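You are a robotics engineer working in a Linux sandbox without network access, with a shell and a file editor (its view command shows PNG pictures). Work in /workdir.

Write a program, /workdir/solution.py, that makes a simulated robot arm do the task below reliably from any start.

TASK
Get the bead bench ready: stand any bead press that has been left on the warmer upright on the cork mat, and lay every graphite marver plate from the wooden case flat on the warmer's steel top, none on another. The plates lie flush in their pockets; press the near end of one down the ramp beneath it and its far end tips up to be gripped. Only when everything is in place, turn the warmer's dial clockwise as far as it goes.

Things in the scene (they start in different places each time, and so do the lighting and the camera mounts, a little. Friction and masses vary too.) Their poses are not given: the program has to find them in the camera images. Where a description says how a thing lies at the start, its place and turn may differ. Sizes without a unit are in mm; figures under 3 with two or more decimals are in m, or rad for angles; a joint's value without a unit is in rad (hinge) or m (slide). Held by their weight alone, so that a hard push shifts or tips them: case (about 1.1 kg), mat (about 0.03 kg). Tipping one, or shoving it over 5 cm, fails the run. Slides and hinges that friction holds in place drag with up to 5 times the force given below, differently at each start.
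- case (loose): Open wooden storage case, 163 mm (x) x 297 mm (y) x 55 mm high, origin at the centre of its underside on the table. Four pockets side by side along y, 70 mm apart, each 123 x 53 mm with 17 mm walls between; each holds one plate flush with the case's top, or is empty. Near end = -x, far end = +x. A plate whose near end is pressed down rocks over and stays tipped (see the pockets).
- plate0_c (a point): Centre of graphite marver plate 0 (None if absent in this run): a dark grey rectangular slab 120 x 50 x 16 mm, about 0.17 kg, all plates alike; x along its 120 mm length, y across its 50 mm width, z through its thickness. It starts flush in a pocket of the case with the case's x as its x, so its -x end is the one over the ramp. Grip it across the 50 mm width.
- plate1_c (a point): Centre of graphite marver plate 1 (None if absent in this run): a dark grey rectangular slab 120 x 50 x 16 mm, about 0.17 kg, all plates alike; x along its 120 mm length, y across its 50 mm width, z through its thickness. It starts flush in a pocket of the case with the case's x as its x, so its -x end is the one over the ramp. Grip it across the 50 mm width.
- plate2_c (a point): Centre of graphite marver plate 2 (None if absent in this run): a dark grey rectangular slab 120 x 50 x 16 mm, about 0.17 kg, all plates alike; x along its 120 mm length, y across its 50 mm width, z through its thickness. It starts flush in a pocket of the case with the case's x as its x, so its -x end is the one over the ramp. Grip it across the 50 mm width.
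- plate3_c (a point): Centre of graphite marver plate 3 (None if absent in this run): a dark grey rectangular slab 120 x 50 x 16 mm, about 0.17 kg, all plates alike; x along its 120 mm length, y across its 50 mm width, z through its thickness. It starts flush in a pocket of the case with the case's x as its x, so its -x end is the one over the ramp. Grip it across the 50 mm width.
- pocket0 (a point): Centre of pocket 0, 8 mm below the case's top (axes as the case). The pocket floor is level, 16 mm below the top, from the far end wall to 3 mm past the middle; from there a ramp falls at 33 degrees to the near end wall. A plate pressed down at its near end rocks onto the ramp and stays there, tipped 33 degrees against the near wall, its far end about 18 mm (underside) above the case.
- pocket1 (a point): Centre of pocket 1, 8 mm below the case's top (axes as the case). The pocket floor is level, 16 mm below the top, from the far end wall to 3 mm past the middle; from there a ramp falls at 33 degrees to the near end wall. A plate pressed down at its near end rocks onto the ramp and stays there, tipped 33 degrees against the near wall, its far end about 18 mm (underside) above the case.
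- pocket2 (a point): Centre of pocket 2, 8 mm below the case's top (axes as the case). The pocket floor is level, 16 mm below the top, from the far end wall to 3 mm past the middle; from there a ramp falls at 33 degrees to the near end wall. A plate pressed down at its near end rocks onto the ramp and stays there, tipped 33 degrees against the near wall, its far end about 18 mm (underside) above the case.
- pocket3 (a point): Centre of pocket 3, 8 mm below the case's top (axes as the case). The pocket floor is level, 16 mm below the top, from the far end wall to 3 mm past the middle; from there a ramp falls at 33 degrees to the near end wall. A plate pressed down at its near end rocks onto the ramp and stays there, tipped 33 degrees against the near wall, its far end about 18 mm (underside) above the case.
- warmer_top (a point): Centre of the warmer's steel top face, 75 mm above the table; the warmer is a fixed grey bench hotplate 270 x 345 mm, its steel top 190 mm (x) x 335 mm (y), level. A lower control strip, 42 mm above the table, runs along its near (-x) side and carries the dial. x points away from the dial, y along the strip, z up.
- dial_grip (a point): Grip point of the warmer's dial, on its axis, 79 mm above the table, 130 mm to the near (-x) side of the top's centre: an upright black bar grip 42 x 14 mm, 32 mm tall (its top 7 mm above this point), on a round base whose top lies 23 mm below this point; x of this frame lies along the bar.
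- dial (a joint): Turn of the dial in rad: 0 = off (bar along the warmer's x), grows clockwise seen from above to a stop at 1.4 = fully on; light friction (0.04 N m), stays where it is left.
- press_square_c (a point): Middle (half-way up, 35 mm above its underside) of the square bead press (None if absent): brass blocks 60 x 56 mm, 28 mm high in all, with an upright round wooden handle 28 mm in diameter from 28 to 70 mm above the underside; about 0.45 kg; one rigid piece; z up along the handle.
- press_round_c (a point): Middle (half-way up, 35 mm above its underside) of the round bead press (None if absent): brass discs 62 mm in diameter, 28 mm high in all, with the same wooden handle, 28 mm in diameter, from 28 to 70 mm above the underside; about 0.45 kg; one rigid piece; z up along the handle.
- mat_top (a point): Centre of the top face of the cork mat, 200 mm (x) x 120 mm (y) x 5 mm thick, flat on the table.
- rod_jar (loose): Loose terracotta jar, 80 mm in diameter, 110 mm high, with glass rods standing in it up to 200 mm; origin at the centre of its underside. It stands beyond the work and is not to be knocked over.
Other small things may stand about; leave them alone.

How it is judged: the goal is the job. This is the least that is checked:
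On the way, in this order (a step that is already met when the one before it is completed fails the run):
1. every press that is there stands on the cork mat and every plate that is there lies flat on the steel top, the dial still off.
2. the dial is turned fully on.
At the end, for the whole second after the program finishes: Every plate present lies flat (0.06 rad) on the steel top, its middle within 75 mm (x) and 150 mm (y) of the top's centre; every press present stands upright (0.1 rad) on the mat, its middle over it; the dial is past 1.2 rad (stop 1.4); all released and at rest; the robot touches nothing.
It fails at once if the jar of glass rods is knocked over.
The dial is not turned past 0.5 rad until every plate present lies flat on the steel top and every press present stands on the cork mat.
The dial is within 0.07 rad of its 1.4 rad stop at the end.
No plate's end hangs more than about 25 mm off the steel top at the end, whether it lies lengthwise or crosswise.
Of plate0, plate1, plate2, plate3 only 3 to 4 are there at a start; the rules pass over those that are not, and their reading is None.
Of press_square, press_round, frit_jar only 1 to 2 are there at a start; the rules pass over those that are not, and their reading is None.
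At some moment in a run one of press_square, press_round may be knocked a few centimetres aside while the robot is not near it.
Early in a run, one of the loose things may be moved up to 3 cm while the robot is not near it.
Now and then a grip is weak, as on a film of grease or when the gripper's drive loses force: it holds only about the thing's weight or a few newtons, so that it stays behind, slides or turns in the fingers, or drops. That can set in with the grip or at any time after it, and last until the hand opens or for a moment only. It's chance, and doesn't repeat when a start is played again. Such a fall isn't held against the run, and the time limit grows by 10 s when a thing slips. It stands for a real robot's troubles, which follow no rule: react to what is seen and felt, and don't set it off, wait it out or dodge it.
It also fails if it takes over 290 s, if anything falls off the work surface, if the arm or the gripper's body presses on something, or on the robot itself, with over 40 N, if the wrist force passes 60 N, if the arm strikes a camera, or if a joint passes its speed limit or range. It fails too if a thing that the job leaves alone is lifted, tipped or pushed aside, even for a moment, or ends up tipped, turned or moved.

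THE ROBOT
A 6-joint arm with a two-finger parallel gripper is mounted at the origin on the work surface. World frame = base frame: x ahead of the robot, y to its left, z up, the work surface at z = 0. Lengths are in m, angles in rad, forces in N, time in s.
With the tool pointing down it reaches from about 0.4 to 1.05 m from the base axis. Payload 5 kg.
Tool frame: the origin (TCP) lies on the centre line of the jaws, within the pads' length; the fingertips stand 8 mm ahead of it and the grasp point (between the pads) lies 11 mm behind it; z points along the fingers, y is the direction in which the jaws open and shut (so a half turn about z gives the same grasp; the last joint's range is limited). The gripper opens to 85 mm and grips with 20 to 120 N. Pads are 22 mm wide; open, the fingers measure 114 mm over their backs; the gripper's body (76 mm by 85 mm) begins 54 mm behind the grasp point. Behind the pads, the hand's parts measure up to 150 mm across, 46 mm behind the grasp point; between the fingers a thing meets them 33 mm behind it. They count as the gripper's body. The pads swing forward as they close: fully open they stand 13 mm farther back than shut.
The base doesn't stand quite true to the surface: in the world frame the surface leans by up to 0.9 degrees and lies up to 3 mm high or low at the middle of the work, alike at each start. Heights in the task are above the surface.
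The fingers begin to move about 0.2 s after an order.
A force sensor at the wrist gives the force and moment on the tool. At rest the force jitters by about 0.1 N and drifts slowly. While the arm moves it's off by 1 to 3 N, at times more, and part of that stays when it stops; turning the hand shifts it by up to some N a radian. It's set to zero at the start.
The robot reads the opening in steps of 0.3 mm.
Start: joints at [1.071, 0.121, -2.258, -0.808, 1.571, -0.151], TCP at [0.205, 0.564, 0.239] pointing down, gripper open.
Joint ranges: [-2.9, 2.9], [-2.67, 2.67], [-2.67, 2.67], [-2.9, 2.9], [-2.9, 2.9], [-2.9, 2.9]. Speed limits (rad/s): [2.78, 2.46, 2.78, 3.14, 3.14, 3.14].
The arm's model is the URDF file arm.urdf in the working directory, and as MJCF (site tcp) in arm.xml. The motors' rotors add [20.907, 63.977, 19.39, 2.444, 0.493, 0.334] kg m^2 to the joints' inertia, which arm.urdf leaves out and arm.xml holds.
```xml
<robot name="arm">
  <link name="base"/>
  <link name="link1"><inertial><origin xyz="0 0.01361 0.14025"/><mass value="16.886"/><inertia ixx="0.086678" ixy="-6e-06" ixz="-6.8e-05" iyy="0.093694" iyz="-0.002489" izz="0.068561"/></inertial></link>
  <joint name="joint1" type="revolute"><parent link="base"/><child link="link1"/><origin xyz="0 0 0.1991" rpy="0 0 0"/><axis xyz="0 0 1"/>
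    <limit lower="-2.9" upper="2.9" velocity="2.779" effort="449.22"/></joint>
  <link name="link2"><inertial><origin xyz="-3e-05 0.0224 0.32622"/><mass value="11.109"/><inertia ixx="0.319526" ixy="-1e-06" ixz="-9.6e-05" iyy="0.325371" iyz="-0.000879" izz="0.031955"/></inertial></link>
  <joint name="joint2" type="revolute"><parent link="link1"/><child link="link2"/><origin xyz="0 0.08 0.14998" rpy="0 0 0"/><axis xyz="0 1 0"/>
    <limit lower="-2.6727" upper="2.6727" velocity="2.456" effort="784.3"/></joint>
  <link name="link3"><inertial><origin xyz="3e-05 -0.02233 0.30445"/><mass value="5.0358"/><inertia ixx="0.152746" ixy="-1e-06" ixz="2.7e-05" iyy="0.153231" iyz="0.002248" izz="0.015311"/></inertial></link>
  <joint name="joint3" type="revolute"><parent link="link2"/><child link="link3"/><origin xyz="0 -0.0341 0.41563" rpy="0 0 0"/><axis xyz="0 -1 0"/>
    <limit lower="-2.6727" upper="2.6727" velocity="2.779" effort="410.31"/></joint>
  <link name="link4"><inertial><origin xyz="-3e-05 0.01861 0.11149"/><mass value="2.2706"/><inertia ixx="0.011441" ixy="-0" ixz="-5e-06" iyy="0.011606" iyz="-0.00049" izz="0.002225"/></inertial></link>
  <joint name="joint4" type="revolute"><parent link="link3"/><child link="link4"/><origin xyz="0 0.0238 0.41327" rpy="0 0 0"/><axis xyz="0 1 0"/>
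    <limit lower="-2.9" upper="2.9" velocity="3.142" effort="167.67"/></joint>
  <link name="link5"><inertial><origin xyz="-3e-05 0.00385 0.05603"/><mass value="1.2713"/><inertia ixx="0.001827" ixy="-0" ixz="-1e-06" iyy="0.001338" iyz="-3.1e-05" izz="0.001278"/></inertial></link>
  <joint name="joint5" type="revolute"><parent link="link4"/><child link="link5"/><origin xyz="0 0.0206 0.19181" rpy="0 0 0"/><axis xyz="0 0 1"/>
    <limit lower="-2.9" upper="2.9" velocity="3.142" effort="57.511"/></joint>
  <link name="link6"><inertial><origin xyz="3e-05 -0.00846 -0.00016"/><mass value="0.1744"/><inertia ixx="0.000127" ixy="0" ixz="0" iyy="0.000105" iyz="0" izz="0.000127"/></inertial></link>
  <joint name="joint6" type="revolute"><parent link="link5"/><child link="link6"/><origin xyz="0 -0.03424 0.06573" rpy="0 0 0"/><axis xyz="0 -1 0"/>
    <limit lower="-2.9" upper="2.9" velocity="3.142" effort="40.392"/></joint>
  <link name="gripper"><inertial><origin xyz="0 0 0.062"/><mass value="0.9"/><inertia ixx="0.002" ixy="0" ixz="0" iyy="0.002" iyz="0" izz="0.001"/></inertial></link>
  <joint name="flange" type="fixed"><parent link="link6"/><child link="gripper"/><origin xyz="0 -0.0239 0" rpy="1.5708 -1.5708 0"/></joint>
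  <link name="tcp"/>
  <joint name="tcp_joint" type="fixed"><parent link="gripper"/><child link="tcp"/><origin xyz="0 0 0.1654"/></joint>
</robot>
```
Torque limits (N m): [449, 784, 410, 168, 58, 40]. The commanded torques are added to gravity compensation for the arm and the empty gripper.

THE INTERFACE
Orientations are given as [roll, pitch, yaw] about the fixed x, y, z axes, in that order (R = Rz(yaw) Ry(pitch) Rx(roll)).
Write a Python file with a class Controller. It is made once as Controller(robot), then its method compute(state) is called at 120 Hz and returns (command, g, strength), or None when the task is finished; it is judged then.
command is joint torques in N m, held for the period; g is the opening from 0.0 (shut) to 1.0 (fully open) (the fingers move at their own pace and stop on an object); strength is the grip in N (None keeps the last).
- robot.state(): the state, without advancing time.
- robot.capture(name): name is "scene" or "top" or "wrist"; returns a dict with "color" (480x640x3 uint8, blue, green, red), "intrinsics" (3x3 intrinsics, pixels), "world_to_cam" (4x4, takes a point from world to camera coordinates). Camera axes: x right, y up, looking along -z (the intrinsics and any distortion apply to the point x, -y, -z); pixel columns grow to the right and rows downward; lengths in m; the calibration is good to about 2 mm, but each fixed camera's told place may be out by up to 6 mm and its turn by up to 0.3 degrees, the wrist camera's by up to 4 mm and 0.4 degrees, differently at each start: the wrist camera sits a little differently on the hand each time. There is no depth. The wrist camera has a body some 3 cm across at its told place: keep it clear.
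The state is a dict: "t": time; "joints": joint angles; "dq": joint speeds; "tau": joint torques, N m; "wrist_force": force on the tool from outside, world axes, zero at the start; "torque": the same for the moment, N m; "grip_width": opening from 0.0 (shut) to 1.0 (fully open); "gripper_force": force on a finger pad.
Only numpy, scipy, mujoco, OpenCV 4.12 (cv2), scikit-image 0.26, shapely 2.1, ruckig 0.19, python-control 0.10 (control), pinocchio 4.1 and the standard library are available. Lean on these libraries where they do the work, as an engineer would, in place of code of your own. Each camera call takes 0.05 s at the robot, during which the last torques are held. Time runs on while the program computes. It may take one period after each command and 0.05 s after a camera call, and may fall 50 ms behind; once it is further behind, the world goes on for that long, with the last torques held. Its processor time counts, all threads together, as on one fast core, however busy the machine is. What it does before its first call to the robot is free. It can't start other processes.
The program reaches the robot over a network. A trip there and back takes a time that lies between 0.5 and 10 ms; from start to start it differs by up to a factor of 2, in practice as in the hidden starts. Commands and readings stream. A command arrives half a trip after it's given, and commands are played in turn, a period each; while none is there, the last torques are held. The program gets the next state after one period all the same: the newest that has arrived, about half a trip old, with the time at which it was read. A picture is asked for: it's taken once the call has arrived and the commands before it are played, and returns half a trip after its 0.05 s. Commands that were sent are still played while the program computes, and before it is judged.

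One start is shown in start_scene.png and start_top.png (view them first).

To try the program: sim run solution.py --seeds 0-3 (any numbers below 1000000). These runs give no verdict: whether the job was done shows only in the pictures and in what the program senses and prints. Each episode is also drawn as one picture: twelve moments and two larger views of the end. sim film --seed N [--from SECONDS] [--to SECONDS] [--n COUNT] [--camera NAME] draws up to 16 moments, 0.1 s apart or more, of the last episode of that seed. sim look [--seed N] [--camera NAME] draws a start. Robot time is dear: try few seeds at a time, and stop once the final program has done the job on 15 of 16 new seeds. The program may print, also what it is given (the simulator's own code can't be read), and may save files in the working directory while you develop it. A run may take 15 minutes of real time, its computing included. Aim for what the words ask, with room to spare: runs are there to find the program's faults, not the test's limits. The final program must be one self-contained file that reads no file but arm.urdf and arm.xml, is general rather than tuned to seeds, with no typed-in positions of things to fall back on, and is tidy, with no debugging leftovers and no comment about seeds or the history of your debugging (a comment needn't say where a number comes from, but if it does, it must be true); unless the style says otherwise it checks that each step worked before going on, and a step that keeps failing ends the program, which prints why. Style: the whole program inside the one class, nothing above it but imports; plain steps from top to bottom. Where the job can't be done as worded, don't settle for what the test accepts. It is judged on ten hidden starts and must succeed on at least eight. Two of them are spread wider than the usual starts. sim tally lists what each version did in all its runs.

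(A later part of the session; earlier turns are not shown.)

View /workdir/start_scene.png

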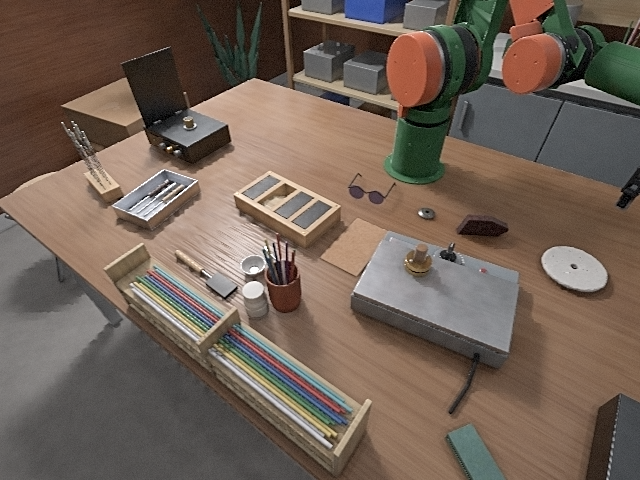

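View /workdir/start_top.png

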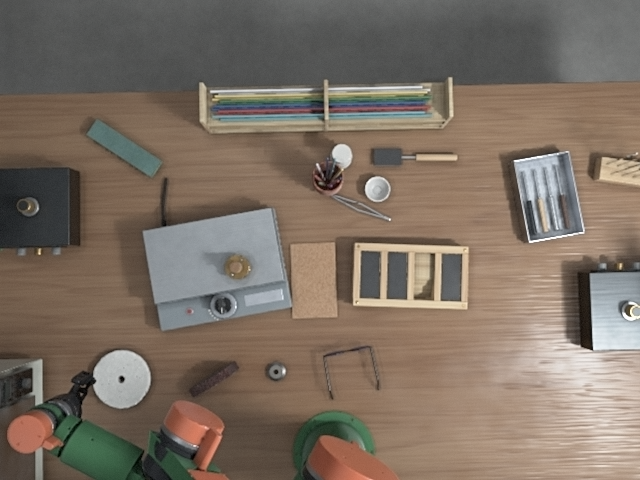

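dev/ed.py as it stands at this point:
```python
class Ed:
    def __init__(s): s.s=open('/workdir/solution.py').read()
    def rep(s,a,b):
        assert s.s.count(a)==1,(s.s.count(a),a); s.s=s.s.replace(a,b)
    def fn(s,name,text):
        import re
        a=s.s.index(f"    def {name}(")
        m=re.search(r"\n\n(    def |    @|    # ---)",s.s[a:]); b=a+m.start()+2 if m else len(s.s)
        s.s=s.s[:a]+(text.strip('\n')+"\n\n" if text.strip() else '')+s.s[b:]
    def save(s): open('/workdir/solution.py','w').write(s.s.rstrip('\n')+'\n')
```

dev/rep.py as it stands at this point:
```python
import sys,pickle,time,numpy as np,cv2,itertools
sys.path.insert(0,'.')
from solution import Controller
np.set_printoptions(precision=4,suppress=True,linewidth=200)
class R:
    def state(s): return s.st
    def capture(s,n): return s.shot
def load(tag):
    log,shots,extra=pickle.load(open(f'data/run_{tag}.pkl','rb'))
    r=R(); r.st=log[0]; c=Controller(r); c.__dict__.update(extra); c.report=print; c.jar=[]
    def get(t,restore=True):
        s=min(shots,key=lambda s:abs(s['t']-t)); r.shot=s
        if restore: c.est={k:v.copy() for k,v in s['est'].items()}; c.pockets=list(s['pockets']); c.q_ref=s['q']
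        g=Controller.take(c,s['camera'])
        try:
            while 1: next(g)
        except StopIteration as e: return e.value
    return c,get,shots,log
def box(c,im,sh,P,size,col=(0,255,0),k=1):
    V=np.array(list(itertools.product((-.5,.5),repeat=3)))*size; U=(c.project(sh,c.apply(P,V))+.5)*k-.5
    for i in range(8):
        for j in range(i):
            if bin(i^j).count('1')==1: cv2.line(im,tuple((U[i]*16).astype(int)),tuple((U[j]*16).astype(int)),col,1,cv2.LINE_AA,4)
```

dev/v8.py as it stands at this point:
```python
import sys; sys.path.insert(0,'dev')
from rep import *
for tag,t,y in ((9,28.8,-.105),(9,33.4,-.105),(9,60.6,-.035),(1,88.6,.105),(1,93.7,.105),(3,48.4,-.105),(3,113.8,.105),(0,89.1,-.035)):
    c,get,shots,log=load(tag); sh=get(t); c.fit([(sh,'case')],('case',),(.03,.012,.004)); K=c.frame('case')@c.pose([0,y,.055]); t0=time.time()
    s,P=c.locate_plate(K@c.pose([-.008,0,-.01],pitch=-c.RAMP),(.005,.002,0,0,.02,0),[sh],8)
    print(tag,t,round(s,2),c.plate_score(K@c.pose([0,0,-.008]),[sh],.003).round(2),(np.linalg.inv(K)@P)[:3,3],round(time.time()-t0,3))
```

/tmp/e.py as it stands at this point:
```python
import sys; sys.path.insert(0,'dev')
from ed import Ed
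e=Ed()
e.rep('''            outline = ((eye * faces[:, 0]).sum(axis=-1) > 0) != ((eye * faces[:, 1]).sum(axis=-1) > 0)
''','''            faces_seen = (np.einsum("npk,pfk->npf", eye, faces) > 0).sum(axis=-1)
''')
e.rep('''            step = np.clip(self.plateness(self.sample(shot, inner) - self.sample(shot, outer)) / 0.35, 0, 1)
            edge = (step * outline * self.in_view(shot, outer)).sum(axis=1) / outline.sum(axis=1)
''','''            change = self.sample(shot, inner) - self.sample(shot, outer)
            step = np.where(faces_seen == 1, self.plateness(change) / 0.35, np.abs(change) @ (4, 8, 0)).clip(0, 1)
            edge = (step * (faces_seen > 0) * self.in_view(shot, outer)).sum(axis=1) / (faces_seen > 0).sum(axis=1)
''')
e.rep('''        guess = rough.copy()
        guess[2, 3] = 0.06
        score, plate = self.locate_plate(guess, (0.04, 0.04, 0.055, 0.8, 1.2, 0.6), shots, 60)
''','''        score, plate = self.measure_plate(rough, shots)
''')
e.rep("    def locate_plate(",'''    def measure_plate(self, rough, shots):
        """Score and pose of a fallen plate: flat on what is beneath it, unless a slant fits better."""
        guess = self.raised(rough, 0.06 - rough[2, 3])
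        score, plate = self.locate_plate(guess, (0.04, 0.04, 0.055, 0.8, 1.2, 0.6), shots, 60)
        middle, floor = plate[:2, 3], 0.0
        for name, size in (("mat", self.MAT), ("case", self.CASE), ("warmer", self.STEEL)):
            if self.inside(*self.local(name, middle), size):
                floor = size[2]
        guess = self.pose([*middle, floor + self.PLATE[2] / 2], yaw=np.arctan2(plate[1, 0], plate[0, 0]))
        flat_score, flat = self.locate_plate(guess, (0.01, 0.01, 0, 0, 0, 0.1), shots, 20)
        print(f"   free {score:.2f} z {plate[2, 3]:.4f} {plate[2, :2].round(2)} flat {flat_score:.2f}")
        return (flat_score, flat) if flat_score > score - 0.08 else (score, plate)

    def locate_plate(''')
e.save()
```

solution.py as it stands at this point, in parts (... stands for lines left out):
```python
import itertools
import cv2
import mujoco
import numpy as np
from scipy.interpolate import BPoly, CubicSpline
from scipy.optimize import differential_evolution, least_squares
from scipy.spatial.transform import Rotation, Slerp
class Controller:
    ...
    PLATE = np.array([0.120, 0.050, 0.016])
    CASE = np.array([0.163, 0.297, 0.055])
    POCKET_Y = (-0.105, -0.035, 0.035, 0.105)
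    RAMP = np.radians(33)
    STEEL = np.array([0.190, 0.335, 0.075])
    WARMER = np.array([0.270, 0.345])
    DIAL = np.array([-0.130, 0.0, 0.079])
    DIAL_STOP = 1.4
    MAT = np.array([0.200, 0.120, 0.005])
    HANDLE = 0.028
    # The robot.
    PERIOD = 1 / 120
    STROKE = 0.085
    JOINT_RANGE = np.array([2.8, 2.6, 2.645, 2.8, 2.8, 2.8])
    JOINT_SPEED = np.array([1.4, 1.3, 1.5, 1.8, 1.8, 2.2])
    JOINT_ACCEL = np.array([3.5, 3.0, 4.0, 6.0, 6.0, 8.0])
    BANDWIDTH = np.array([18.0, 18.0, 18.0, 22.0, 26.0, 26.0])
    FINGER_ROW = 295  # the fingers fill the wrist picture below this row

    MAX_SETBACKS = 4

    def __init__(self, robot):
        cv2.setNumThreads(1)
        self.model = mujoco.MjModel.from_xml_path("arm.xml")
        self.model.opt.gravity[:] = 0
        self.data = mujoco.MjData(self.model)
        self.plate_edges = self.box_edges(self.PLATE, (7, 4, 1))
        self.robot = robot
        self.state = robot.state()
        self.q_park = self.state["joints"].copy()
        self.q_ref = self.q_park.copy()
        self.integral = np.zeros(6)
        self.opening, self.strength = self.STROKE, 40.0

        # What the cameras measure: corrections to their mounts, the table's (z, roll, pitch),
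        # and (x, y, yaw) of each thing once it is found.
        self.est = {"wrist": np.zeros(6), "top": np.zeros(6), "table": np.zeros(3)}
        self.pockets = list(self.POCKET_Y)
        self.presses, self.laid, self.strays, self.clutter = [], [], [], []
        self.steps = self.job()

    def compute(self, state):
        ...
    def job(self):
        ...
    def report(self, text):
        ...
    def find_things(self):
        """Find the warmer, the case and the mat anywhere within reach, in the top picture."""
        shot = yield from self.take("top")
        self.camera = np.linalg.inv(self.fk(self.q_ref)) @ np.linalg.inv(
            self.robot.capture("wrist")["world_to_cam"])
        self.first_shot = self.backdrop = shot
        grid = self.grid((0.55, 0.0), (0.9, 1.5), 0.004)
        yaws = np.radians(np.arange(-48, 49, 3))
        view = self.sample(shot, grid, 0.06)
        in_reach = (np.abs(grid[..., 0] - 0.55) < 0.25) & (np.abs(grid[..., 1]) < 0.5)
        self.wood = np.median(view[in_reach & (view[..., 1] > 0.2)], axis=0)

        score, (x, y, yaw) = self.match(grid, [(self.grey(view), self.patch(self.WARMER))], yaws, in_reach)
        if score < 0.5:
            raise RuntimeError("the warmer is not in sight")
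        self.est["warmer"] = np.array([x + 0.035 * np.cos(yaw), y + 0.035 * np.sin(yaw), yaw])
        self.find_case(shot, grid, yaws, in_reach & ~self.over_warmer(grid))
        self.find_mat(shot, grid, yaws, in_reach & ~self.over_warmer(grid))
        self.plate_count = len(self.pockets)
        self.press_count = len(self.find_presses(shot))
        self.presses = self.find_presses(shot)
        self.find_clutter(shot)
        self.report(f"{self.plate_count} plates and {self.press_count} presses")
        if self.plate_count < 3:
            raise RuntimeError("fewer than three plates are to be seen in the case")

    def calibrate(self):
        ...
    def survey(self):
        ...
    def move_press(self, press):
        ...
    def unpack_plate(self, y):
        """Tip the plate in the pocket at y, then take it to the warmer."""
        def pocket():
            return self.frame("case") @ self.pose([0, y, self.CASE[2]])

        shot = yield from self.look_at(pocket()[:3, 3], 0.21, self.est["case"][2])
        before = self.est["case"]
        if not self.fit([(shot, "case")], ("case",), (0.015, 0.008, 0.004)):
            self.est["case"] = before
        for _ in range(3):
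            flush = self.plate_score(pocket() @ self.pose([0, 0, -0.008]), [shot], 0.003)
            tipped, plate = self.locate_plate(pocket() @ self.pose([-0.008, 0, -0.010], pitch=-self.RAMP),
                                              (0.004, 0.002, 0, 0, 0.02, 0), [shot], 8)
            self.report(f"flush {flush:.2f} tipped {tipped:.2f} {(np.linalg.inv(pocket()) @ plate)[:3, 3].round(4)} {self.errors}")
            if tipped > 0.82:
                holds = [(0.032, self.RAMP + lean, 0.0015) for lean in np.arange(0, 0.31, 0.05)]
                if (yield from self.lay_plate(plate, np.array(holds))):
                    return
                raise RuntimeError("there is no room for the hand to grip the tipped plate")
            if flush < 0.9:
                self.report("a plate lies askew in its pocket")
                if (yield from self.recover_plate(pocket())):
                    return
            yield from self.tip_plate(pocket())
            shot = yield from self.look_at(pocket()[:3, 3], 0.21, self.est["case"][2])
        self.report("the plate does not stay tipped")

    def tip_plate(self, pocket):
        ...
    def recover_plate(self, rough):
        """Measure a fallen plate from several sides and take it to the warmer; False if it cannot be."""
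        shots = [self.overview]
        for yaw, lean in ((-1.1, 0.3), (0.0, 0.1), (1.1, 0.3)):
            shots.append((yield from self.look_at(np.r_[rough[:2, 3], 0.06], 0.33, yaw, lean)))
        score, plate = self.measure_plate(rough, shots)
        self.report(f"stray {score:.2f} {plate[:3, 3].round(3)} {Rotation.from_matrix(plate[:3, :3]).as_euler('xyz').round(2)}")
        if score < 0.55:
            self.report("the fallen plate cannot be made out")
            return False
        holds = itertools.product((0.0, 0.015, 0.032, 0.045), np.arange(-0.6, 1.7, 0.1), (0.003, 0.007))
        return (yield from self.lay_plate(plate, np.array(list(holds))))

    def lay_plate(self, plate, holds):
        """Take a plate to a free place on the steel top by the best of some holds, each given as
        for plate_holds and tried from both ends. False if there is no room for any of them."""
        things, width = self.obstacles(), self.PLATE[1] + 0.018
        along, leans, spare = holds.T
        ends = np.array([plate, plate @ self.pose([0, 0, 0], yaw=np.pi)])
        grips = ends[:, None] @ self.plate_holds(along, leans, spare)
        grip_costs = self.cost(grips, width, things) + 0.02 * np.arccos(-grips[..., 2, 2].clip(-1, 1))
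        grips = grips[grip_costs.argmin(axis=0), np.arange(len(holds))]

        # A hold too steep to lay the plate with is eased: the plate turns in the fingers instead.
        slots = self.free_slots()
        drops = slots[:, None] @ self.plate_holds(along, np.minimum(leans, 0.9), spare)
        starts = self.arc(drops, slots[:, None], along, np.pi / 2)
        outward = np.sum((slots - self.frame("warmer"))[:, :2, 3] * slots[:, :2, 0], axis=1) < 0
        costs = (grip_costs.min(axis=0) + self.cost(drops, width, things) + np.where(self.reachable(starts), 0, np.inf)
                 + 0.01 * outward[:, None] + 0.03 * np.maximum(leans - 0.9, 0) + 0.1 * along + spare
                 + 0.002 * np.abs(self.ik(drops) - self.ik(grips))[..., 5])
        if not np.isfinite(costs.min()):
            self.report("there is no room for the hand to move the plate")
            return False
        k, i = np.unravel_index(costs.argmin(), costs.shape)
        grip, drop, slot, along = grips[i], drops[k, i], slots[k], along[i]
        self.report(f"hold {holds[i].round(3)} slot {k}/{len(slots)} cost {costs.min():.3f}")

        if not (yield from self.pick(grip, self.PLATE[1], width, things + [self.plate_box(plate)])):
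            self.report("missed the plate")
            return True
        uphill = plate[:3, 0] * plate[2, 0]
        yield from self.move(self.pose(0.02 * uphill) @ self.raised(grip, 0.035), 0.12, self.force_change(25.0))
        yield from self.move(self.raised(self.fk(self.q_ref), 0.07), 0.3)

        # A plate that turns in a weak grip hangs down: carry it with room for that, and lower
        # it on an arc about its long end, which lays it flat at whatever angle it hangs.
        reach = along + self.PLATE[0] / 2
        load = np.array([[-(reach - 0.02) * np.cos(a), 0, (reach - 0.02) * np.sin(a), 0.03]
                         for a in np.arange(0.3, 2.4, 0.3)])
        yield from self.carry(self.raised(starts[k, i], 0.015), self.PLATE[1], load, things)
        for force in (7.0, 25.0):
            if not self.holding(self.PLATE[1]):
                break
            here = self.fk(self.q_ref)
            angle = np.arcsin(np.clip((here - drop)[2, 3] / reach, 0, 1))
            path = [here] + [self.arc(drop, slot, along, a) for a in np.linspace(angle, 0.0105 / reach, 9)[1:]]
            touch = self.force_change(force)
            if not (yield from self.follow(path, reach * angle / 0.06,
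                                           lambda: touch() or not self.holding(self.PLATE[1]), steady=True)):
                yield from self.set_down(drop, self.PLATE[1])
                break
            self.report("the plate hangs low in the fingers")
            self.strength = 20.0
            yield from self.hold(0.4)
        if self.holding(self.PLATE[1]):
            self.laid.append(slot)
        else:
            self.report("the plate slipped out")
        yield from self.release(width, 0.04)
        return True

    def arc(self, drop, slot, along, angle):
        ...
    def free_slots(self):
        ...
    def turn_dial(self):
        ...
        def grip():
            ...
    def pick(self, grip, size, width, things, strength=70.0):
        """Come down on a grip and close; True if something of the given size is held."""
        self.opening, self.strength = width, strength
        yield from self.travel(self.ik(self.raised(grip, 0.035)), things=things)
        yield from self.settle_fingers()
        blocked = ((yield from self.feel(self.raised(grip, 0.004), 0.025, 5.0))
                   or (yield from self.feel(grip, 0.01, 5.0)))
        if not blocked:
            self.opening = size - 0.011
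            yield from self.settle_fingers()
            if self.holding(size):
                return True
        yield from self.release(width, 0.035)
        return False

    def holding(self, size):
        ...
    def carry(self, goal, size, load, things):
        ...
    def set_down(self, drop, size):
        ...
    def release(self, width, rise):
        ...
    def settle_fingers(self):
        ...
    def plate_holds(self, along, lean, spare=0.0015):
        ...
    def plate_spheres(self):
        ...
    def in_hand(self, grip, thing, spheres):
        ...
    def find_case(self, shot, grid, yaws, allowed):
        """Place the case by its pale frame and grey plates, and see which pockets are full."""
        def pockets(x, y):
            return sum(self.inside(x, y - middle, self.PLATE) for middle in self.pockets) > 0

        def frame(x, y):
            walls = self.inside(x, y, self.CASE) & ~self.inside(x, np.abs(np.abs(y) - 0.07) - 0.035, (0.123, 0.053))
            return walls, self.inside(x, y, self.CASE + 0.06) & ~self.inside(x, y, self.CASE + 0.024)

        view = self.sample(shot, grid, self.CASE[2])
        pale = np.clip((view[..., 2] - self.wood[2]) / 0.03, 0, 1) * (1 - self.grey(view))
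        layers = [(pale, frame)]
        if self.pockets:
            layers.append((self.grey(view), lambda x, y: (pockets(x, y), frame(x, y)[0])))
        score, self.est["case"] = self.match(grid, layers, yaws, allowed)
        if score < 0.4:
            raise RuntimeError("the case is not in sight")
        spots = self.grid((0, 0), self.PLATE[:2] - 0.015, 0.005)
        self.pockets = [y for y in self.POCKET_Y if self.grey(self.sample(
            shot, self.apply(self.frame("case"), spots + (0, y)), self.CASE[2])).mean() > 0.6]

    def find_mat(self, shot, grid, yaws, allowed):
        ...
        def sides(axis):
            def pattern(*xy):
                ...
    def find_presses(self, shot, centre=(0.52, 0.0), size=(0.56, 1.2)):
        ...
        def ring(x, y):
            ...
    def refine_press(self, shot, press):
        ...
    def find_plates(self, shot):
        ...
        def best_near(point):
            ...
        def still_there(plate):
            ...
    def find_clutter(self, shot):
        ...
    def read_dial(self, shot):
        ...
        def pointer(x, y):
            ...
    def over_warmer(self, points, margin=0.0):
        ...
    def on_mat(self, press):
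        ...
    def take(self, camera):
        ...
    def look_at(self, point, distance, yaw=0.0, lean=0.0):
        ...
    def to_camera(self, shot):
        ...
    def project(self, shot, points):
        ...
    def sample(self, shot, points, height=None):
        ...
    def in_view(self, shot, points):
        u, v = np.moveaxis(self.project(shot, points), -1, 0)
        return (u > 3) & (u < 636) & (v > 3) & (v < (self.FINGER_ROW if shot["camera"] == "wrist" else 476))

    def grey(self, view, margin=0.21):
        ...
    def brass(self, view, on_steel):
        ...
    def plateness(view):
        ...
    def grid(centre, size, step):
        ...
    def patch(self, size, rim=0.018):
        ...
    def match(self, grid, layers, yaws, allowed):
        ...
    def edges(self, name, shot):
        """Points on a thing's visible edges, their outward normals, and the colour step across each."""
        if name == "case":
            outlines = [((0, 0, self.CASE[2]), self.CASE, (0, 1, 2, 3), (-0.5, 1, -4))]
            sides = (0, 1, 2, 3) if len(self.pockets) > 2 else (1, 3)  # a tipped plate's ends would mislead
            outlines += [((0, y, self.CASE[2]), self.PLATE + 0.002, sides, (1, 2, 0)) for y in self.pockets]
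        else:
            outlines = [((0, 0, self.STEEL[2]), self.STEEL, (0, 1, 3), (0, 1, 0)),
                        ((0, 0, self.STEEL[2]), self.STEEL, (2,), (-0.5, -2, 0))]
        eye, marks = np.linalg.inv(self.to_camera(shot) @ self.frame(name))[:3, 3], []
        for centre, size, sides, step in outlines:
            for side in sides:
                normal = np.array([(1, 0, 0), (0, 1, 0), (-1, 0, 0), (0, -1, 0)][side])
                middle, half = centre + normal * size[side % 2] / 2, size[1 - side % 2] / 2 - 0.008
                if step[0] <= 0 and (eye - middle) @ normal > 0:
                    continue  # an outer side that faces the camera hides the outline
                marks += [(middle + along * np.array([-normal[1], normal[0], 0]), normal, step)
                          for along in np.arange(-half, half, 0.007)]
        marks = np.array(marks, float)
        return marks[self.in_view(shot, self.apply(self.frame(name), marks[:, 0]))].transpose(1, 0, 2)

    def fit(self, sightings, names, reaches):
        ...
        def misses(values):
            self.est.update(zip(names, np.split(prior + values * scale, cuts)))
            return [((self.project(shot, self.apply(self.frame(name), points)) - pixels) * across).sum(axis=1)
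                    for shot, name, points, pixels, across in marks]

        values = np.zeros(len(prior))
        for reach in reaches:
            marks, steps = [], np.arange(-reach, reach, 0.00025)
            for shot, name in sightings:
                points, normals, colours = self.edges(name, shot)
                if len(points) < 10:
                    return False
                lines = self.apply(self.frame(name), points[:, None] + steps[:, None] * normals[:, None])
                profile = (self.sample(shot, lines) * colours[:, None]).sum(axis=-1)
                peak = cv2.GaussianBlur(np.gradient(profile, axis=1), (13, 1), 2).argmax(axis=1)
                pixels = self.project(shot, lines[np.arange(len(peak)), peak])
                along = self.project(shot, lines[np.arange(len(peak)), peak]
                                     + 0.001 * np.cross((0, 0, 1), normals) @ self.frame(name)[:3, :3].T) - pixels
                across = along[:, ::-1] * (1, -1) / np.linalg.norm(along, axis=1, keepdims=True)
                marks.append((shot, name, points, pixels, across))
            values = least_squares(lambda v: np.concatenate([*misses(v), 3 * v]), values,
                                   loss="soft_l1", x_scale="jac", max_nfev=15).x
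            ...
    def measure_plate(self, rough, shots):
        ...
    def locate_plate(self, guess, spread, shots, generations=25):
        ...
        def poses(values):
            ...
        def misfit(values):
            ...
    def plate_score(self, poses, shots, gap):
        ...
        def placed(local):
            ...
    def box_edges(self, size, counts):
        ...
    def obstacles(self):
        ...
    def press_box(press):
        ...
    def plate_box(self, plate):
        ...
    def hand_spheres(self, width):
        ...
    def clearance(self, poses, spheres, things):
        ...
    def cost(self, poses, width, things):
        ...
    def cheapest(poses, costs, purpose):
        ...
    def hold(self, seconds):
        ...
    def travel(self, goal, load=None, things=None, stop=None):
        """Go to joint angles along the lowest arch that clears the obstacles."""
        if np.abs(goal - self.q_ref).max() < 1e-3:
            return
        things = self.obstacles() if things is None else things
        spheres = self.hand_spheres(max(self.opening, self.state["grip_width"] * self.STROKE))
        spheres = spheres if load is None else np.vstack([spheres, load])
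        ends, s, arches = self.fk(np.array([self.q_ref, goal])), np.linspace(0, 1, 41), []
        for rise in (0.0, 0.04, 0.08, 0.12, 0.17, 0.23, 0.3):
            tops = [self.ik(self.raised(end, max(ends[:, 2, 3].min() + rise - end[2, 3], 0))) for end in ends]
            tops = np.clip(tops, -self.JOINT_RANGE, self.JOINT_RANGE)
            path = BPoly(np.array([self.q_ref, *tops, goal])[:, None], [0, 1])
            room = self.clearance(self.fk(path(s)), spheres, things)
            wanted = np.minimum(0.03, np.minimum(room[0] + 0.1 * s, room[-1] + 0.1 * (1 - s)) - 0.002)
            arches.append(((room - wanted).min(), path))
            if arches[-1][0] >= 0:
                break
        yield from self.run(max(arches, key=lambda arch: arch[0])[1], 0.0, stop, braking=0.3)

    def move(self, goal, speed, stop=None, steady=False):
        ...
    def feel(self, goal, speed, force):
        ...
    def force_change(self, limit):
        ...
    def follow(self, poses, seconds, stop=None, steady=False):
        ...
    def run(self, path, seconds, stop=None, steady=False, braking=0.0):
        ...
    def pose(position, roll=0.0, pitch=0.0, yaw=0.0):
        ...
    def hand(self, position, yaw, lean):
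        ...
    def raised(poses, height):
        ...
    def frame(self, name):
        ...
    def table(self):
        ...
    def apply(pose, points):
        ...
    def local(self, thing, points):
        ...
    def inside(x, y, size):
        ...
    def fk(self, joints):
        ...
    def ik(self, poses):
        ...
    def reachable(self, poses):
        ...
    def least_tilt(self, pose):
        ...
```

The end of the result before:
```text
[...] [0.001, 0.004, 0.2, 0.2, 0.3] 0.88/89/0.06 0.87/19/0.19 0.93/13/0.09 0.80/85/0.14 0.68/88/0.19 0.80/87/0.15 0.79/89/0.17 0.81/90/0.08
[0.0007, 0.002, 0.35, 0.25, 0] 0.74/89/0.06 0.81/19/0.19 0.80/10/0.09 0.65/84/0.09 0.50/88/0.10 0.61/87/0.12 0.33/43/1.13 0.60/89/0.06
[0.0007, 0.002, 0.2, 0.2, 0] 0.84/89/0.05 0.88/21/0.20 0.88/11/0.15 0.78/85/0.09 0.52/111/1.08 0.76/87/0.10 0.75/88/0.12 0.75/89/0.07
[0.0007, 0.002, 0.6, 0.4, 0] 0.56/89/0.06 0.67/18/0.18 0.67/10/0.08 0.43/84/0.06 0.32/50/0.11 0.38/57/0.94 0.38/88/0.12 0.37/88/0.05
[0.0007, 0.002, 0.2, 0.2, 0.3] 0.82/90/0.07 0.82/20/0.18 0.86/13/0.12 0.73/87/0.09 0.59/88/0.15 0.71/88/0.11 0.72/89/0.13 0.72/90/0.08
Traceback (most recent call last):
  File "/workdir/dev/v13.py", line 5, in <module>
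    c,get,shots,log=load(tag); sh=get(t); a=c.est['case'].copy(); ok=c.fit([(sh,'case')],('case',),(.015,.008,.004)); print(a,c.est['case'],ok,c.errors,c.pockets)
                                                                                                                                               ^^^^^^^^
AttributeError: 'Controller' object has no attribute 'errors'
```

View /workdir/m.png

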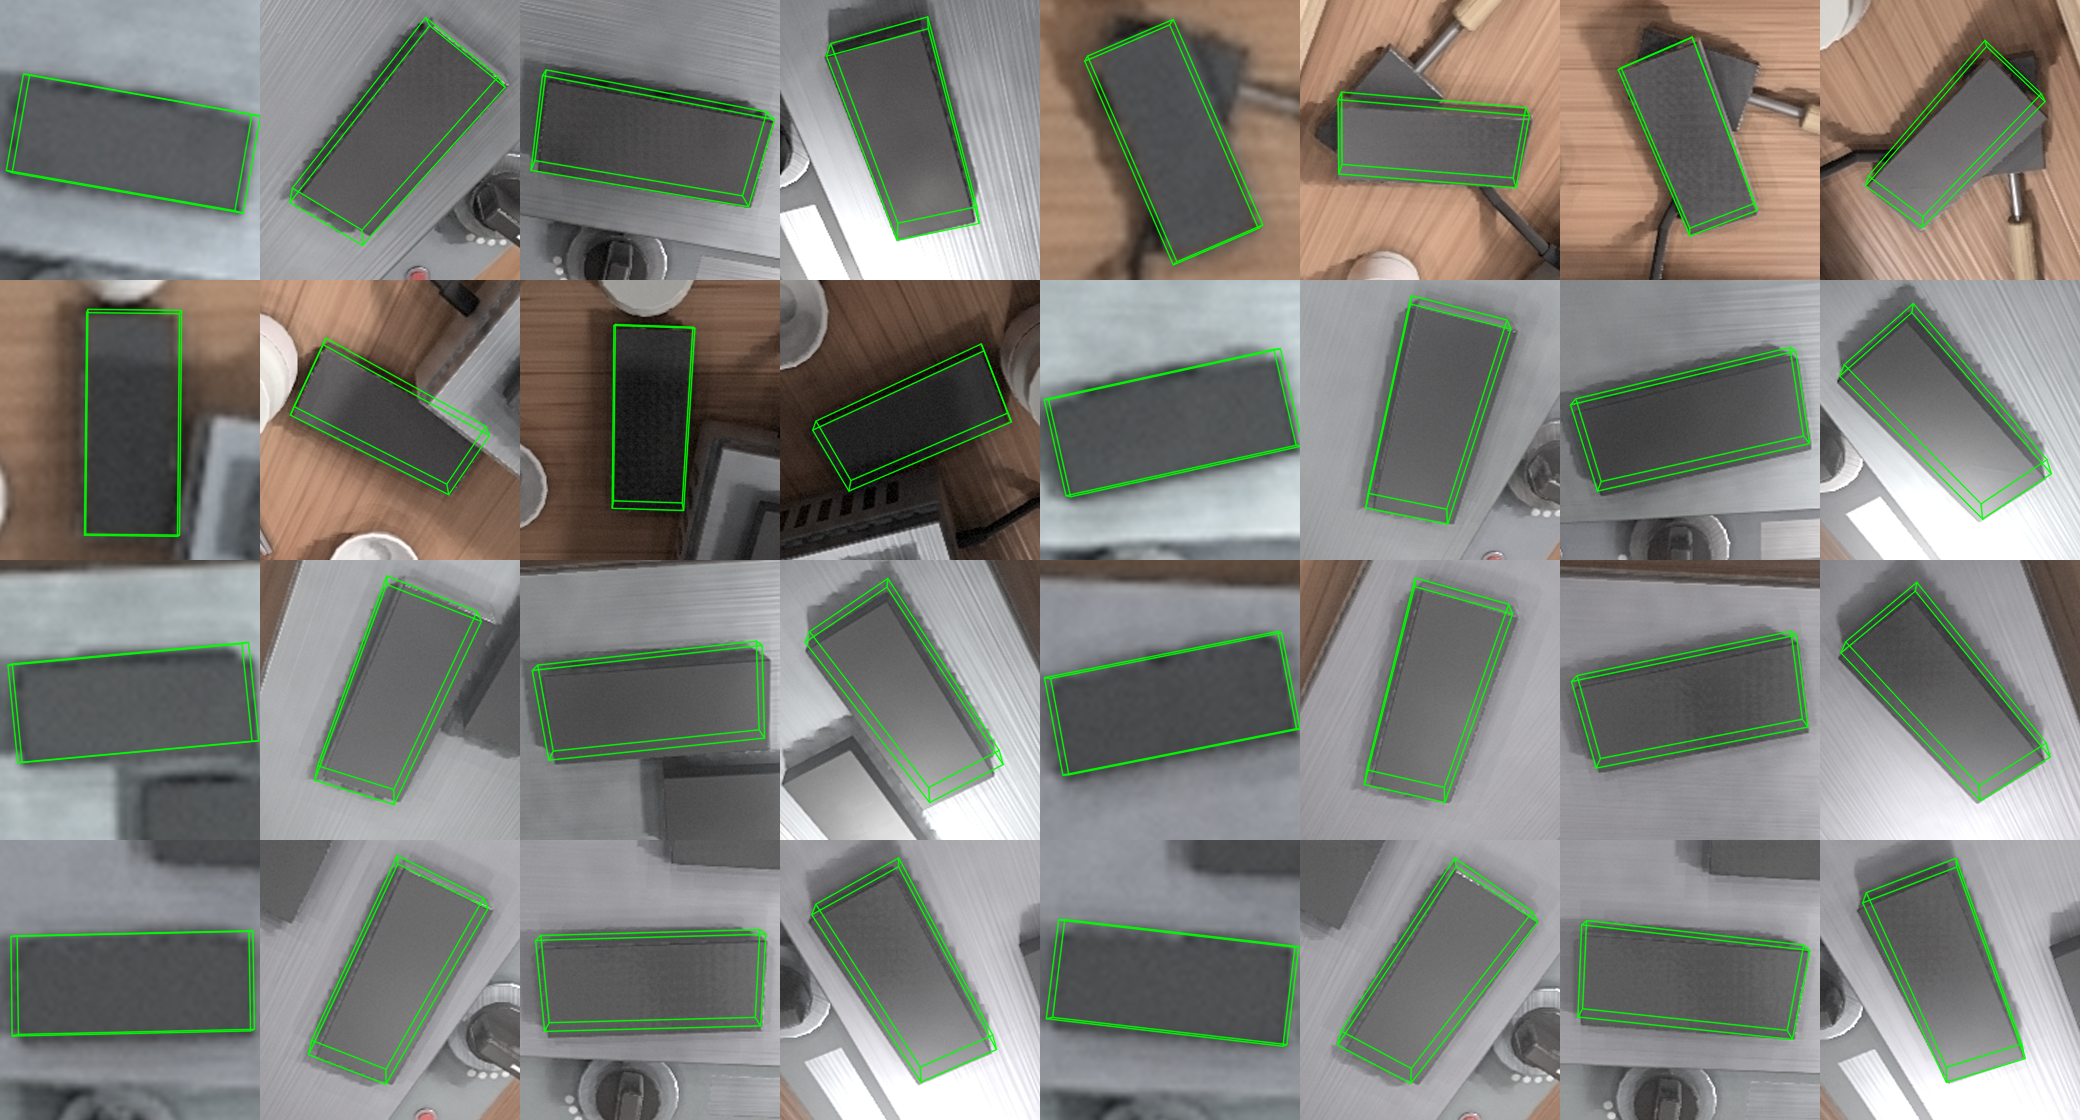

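```bash
cd /workdir; cat > /tmp/e.py <<'E'
import sys; sys.path.insert(0,'dev')
from ed import Ed
e=Ed()
e.rep('''            step = np.where(faces_seen == 1, self.plateness(change) / 0.35, np.abs(change) @ (4, 8, 0)).clip(0, 1)
            edge = (step * (faces_seen > 0) * self.in_view(shot, outer)).sum(axis=1) / (faces_seen > 0).sum(axis=1)
''','''            step = (np.where(faces_seen == 1, self.plateness(change), np.abs(change) @ (1, 2, 0)) / 0.25).clip(0, 1)
            weight = (faces_seen > 0) * np.where(points[:, 2] > 0, 1.0, 0.3)  # shadows blur the lower edges
            edge = (step * weight * self.in_view(shot, outer)).sum(axis=1) / weight.sum(axis=1)
''')
e.fn('measure_plate','''
    def measure_plate(self, rough, shots):
        """Score and pose of a fallen plate. One that is nearly flat on a surface is taken to be so."""
        guess = self.raised(rough, 0.06 - rough[2, 3])
        score, plate = self.locate_plate(guess, (0.04, 0.04, 0.055, 0.8, 1.2, 0.6), shots, 70)
        middle, height = plate[:2, 3], self.PLATE[2] / 2
        for name, size in (("mat", self.MAT), ("case", self.CASE), ("warmer", self.STEEL)):
            if self.inside(*self.local(name, middle), size):
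                height = size[2] + self.PLATE[2] / 2
        if -0.005 < plate[2, 3] - height < 0.009 and abs(plate[2, 0]) < 0.12 and abs(plate[2, 1]) < 0.3:
            return score, self.pose([*middle, height], yaw=np.arctan2(plate[1, 0], plate[0, 0]))
        return score, self.raised(plate, -0.002)
''')
e.rep('''            sides = (0, 1, 2, 3) if len(self.pockets) > 2 else (1, 3)  # a tipped plate's ends would mislead
            outlines += [((0, y, self.CASE[2]), self.PLATE + 0.002, sides, (1, 2, 0)) for y in self.pockets]
''','''            outlines += [((0, y, self.CASE[2]), self.PLATE + 0.002, (0, 1, 2, 3), (1, 2, 0))
                         for y in self.pockets if y not in self.disturbed]
''')
e.rep("        self.pockets = list(self.POCKET_Y)\n","        self.pockets, self.disturbed = list(self.POCKET_Y), set()\n")
e.rep('''        if not self.fit([(shot, "case")], ("case",), (0.015, 0.008, 0.004)):
            self.est["case"] = before
''','''        if y not in self.disturbed and not self.fit([(shot, "case")], ("case",), (0.03, 0.01, 0.004)):
            self.est["case"] = before
        self.disturbed.add(y)
''')
e.rep('''        score, self.est["case"] = self.match(grid, layers, yaws, allowed)
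        if score < 0.4:
            raise RuntimeError("the case is not in sight")
''','''        score, seen = self.match(grid, layers, yaws, allowed)
        if score < 0.4:
            raise RuntimeError("the case is not in sight")
        # The wrist camera's finer estimate is kept unless the case has clearly moved.
        if (np.abs(seen - self.est.get("case", np.inf)) > (0.012, 0.012, 0.06)).any():
            self.est["case"] = seen
''')
e.rep('loss="soft_l1", x_scale="jac", max_nfev=15','loss="soft_l1", max_nfev=20')
e.rep('''        blocked = ((yield from self.feel(self.raised(grip, 0.004), 0.025, 5.0))
                   or (yield from self.feel(grip, 0.01, 5.0)))
        if not blocked:
''','''        if ((yield from self.feel(self.raised(grip, 0.005), 0.025, 5.0))
                or (yield from self.feel(grip, 0.01, 5.0))):
            yield from self.move(self.raised(self.fk(self.q_ref), 0.003), 0.02)
        if (self.fk(self.q_ref) - grip)[2, 3] < 0.01:
''')
e.rep("np.r_[rough[:2, 3], 0.06], 0.33, yaw, lean)","np.r_[rough[:2, 3], 0.06], 0.29, yaw, lean)")
e.rep("((-1.1, 0.3), (0.0, 0.1), (1.1, 0.3))","((-1.3, 0.4), (0.0, 0.1), (1.3, 0.4))")
e.rep("if score < 0.55:","if score < 0.5:")
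# gentler carrying
e.rep('''        yield from self.run(max(arches, key=lambda arch: arch[0])[1], 0.0, stop, braking=0.3)''','''        path = max(arches, key=lambda arch: arch[0])[1]
        length = np.linalg.norm(np.diff(self.fk(path(s))[:, :3, 3], axis=0), axis=1).sum()
        yield from self.run(path, 0.0 if load is None else length / self.CARRY_SPEED, stop, braking=0.3)''')
e.rep("    FINGER_ROW","    CARRY_SPEED = 0.17  # on average, m/s: a thing that slips out is not thrown far\n    FINGER_ROW")
e.rep("for rise in (0.0, 0.04, 0.08, 0.12, 0.17, 0.23, 0.3):","for rise in (0.0, 0.02, 0.04, 0.06, 0.08, 0.1, 0.125, 0.15, 0.18, 0.22, 0.26, 0.3):")
e.rep("wanted = np.minimum(0.03, ","wanted = np.minimum(0.025, ")
e.rep('''                yield from self.set_down(drop, self.PLATE[1])
                break
            self.report("the plate hangs low in the fingers")
''','''                yield from self.set_down(drop, self.PLATE[1])
                break
            if not self.holding(self.PLATE[1]) or (self.fk(self.q_ref) - drop)[2, 3] < 0.014:
                break
            self.report("the plate hangs low in the fingers")
''')
e.save()
E
python /tmp/e.py; python dev/stray.py; cat > dev/v8.py <<'E'
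import sys,re; sys.path.insert(0,'dev')
from rep import *
for tag in sys.argv[1:]:
    c,get,shots,log=load(tag); out=[]
    for k,s in enumerate(shots):
        if s['camera']!='wrist' or s['t']<14 or not s['pockets']: continue
        sh=get(s['t']); y=s['pockets'][0]; K=c.frame('case')@c.pose([0,y,.055])
        if np.linalg.norm(c.project(sh,K[:3,3])-(314,173))>30 or np.linalg.norm(np.linalg.inv(c.to_camera(sh))[:3,3]-K[:3,3])>.23: continue
        if shots[k-1]['camera']=='top': c.fit([(sh,'case')],('case',),(.03,.01,.004)); fitted=c.est['case'].copy()
        else: c.est['case']=fitted
        K=c.frame('case')@c.pose([0,y,.055])
        t,P=c.locate_plate(K@c.pose([-.008,0,-.01],pitch=-c.RAMP),(.004,.002,0,0,.02,0),[sh],8)
        out.append('%s%.0f f%.2f t%.2f|'%('F' if shots[k-1]['camera']=='top' else 'T',s['t'],c.plate_score(K@c.pose([0,0,-.008]),[sh],.003),t))
    print(tag,*out)
E
python dev/v8.py 1 3 12 d18 d9 d14
```

```text
d18 39.5 0.84 [ 0.4906 -0.2714  0.083 ] [0.   0.   1.38] 0.69
d18 80.6 0.85 [ 0.7638 -0.2032  0.0161] [-0.06 -0.14  0.37] 0.84
d18 125.5 0.89 [ 0.6482 -0.0856  0.008 ] [ 0.    0.   -0.02] 0.6
d9 71.6 0.74 [ 0.4858 -0.2921  0.083 ] [ 0.    0.   -1.32] 0.81
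d9 113.6 0.62 [ 0.5455 -0.2912  0.083 ] [ 0.    0.   -1.51] 1.02
d14 65.9 0.73 [0.5366 0.2581 0.083 ] [ 0.    0.   -1.38] 0.88
d14 105.4 0.73 [0.4609 0.2642 0.083 ] [ 0.    0.   -1.54] 0.85
d14 119.8 0.75 [0.4678 0.2644 0.083 ] [ 0.    0.   -1.66] 0.75
1 F30 f1.00 t0.55| T35 f0.95 t1.00| F66 f1.00 t0.53| T71 f0.98 t1.00| F89 f1.00 t0.51| T94 f0.84 t1.00|
3 F44 f1.00 t0.54| T48 f0.93 t0.99| F65 f1.00 t0.55| T70 f0.94 t0.99| F88 f1.00 t0.53| T93 f0.95 t0.99| F109 f1.00 t0.53| T114 f0.92 t0.97|
12 F19 f1.00 t0.53| T23 f0.94 t0.97| F38 f1.00 t0.53| T42 f0.92 t0.97| F60 f1.00 t0.49| T65 f0.95 t0.99| F79 f1.00 t0.70| T84 f0.95 t1.00| F102 f1.00 t0.48| T107 f0.98 t0.99| F121 f1.00 t0.49| T126 f0.94 t0.99|
d18 F16 f1.00 t0.54| T20 f0.92 t0.99| F59 f1.00 t0.54| T63 f0.89 t1.00| F104 f1.00 t0.54| T109 f0.89 t1.00|
d9 F31 f1.00 t0.59| T36 f0.85 t0.96| F90 f1.00 t0.55| T95 f0.90 t0.95|
d14 F46 f1.00 t0.53| T50 f0.96 t0.93| F86 f1.00 t0.55| T90 f0.95 t0.98|
```

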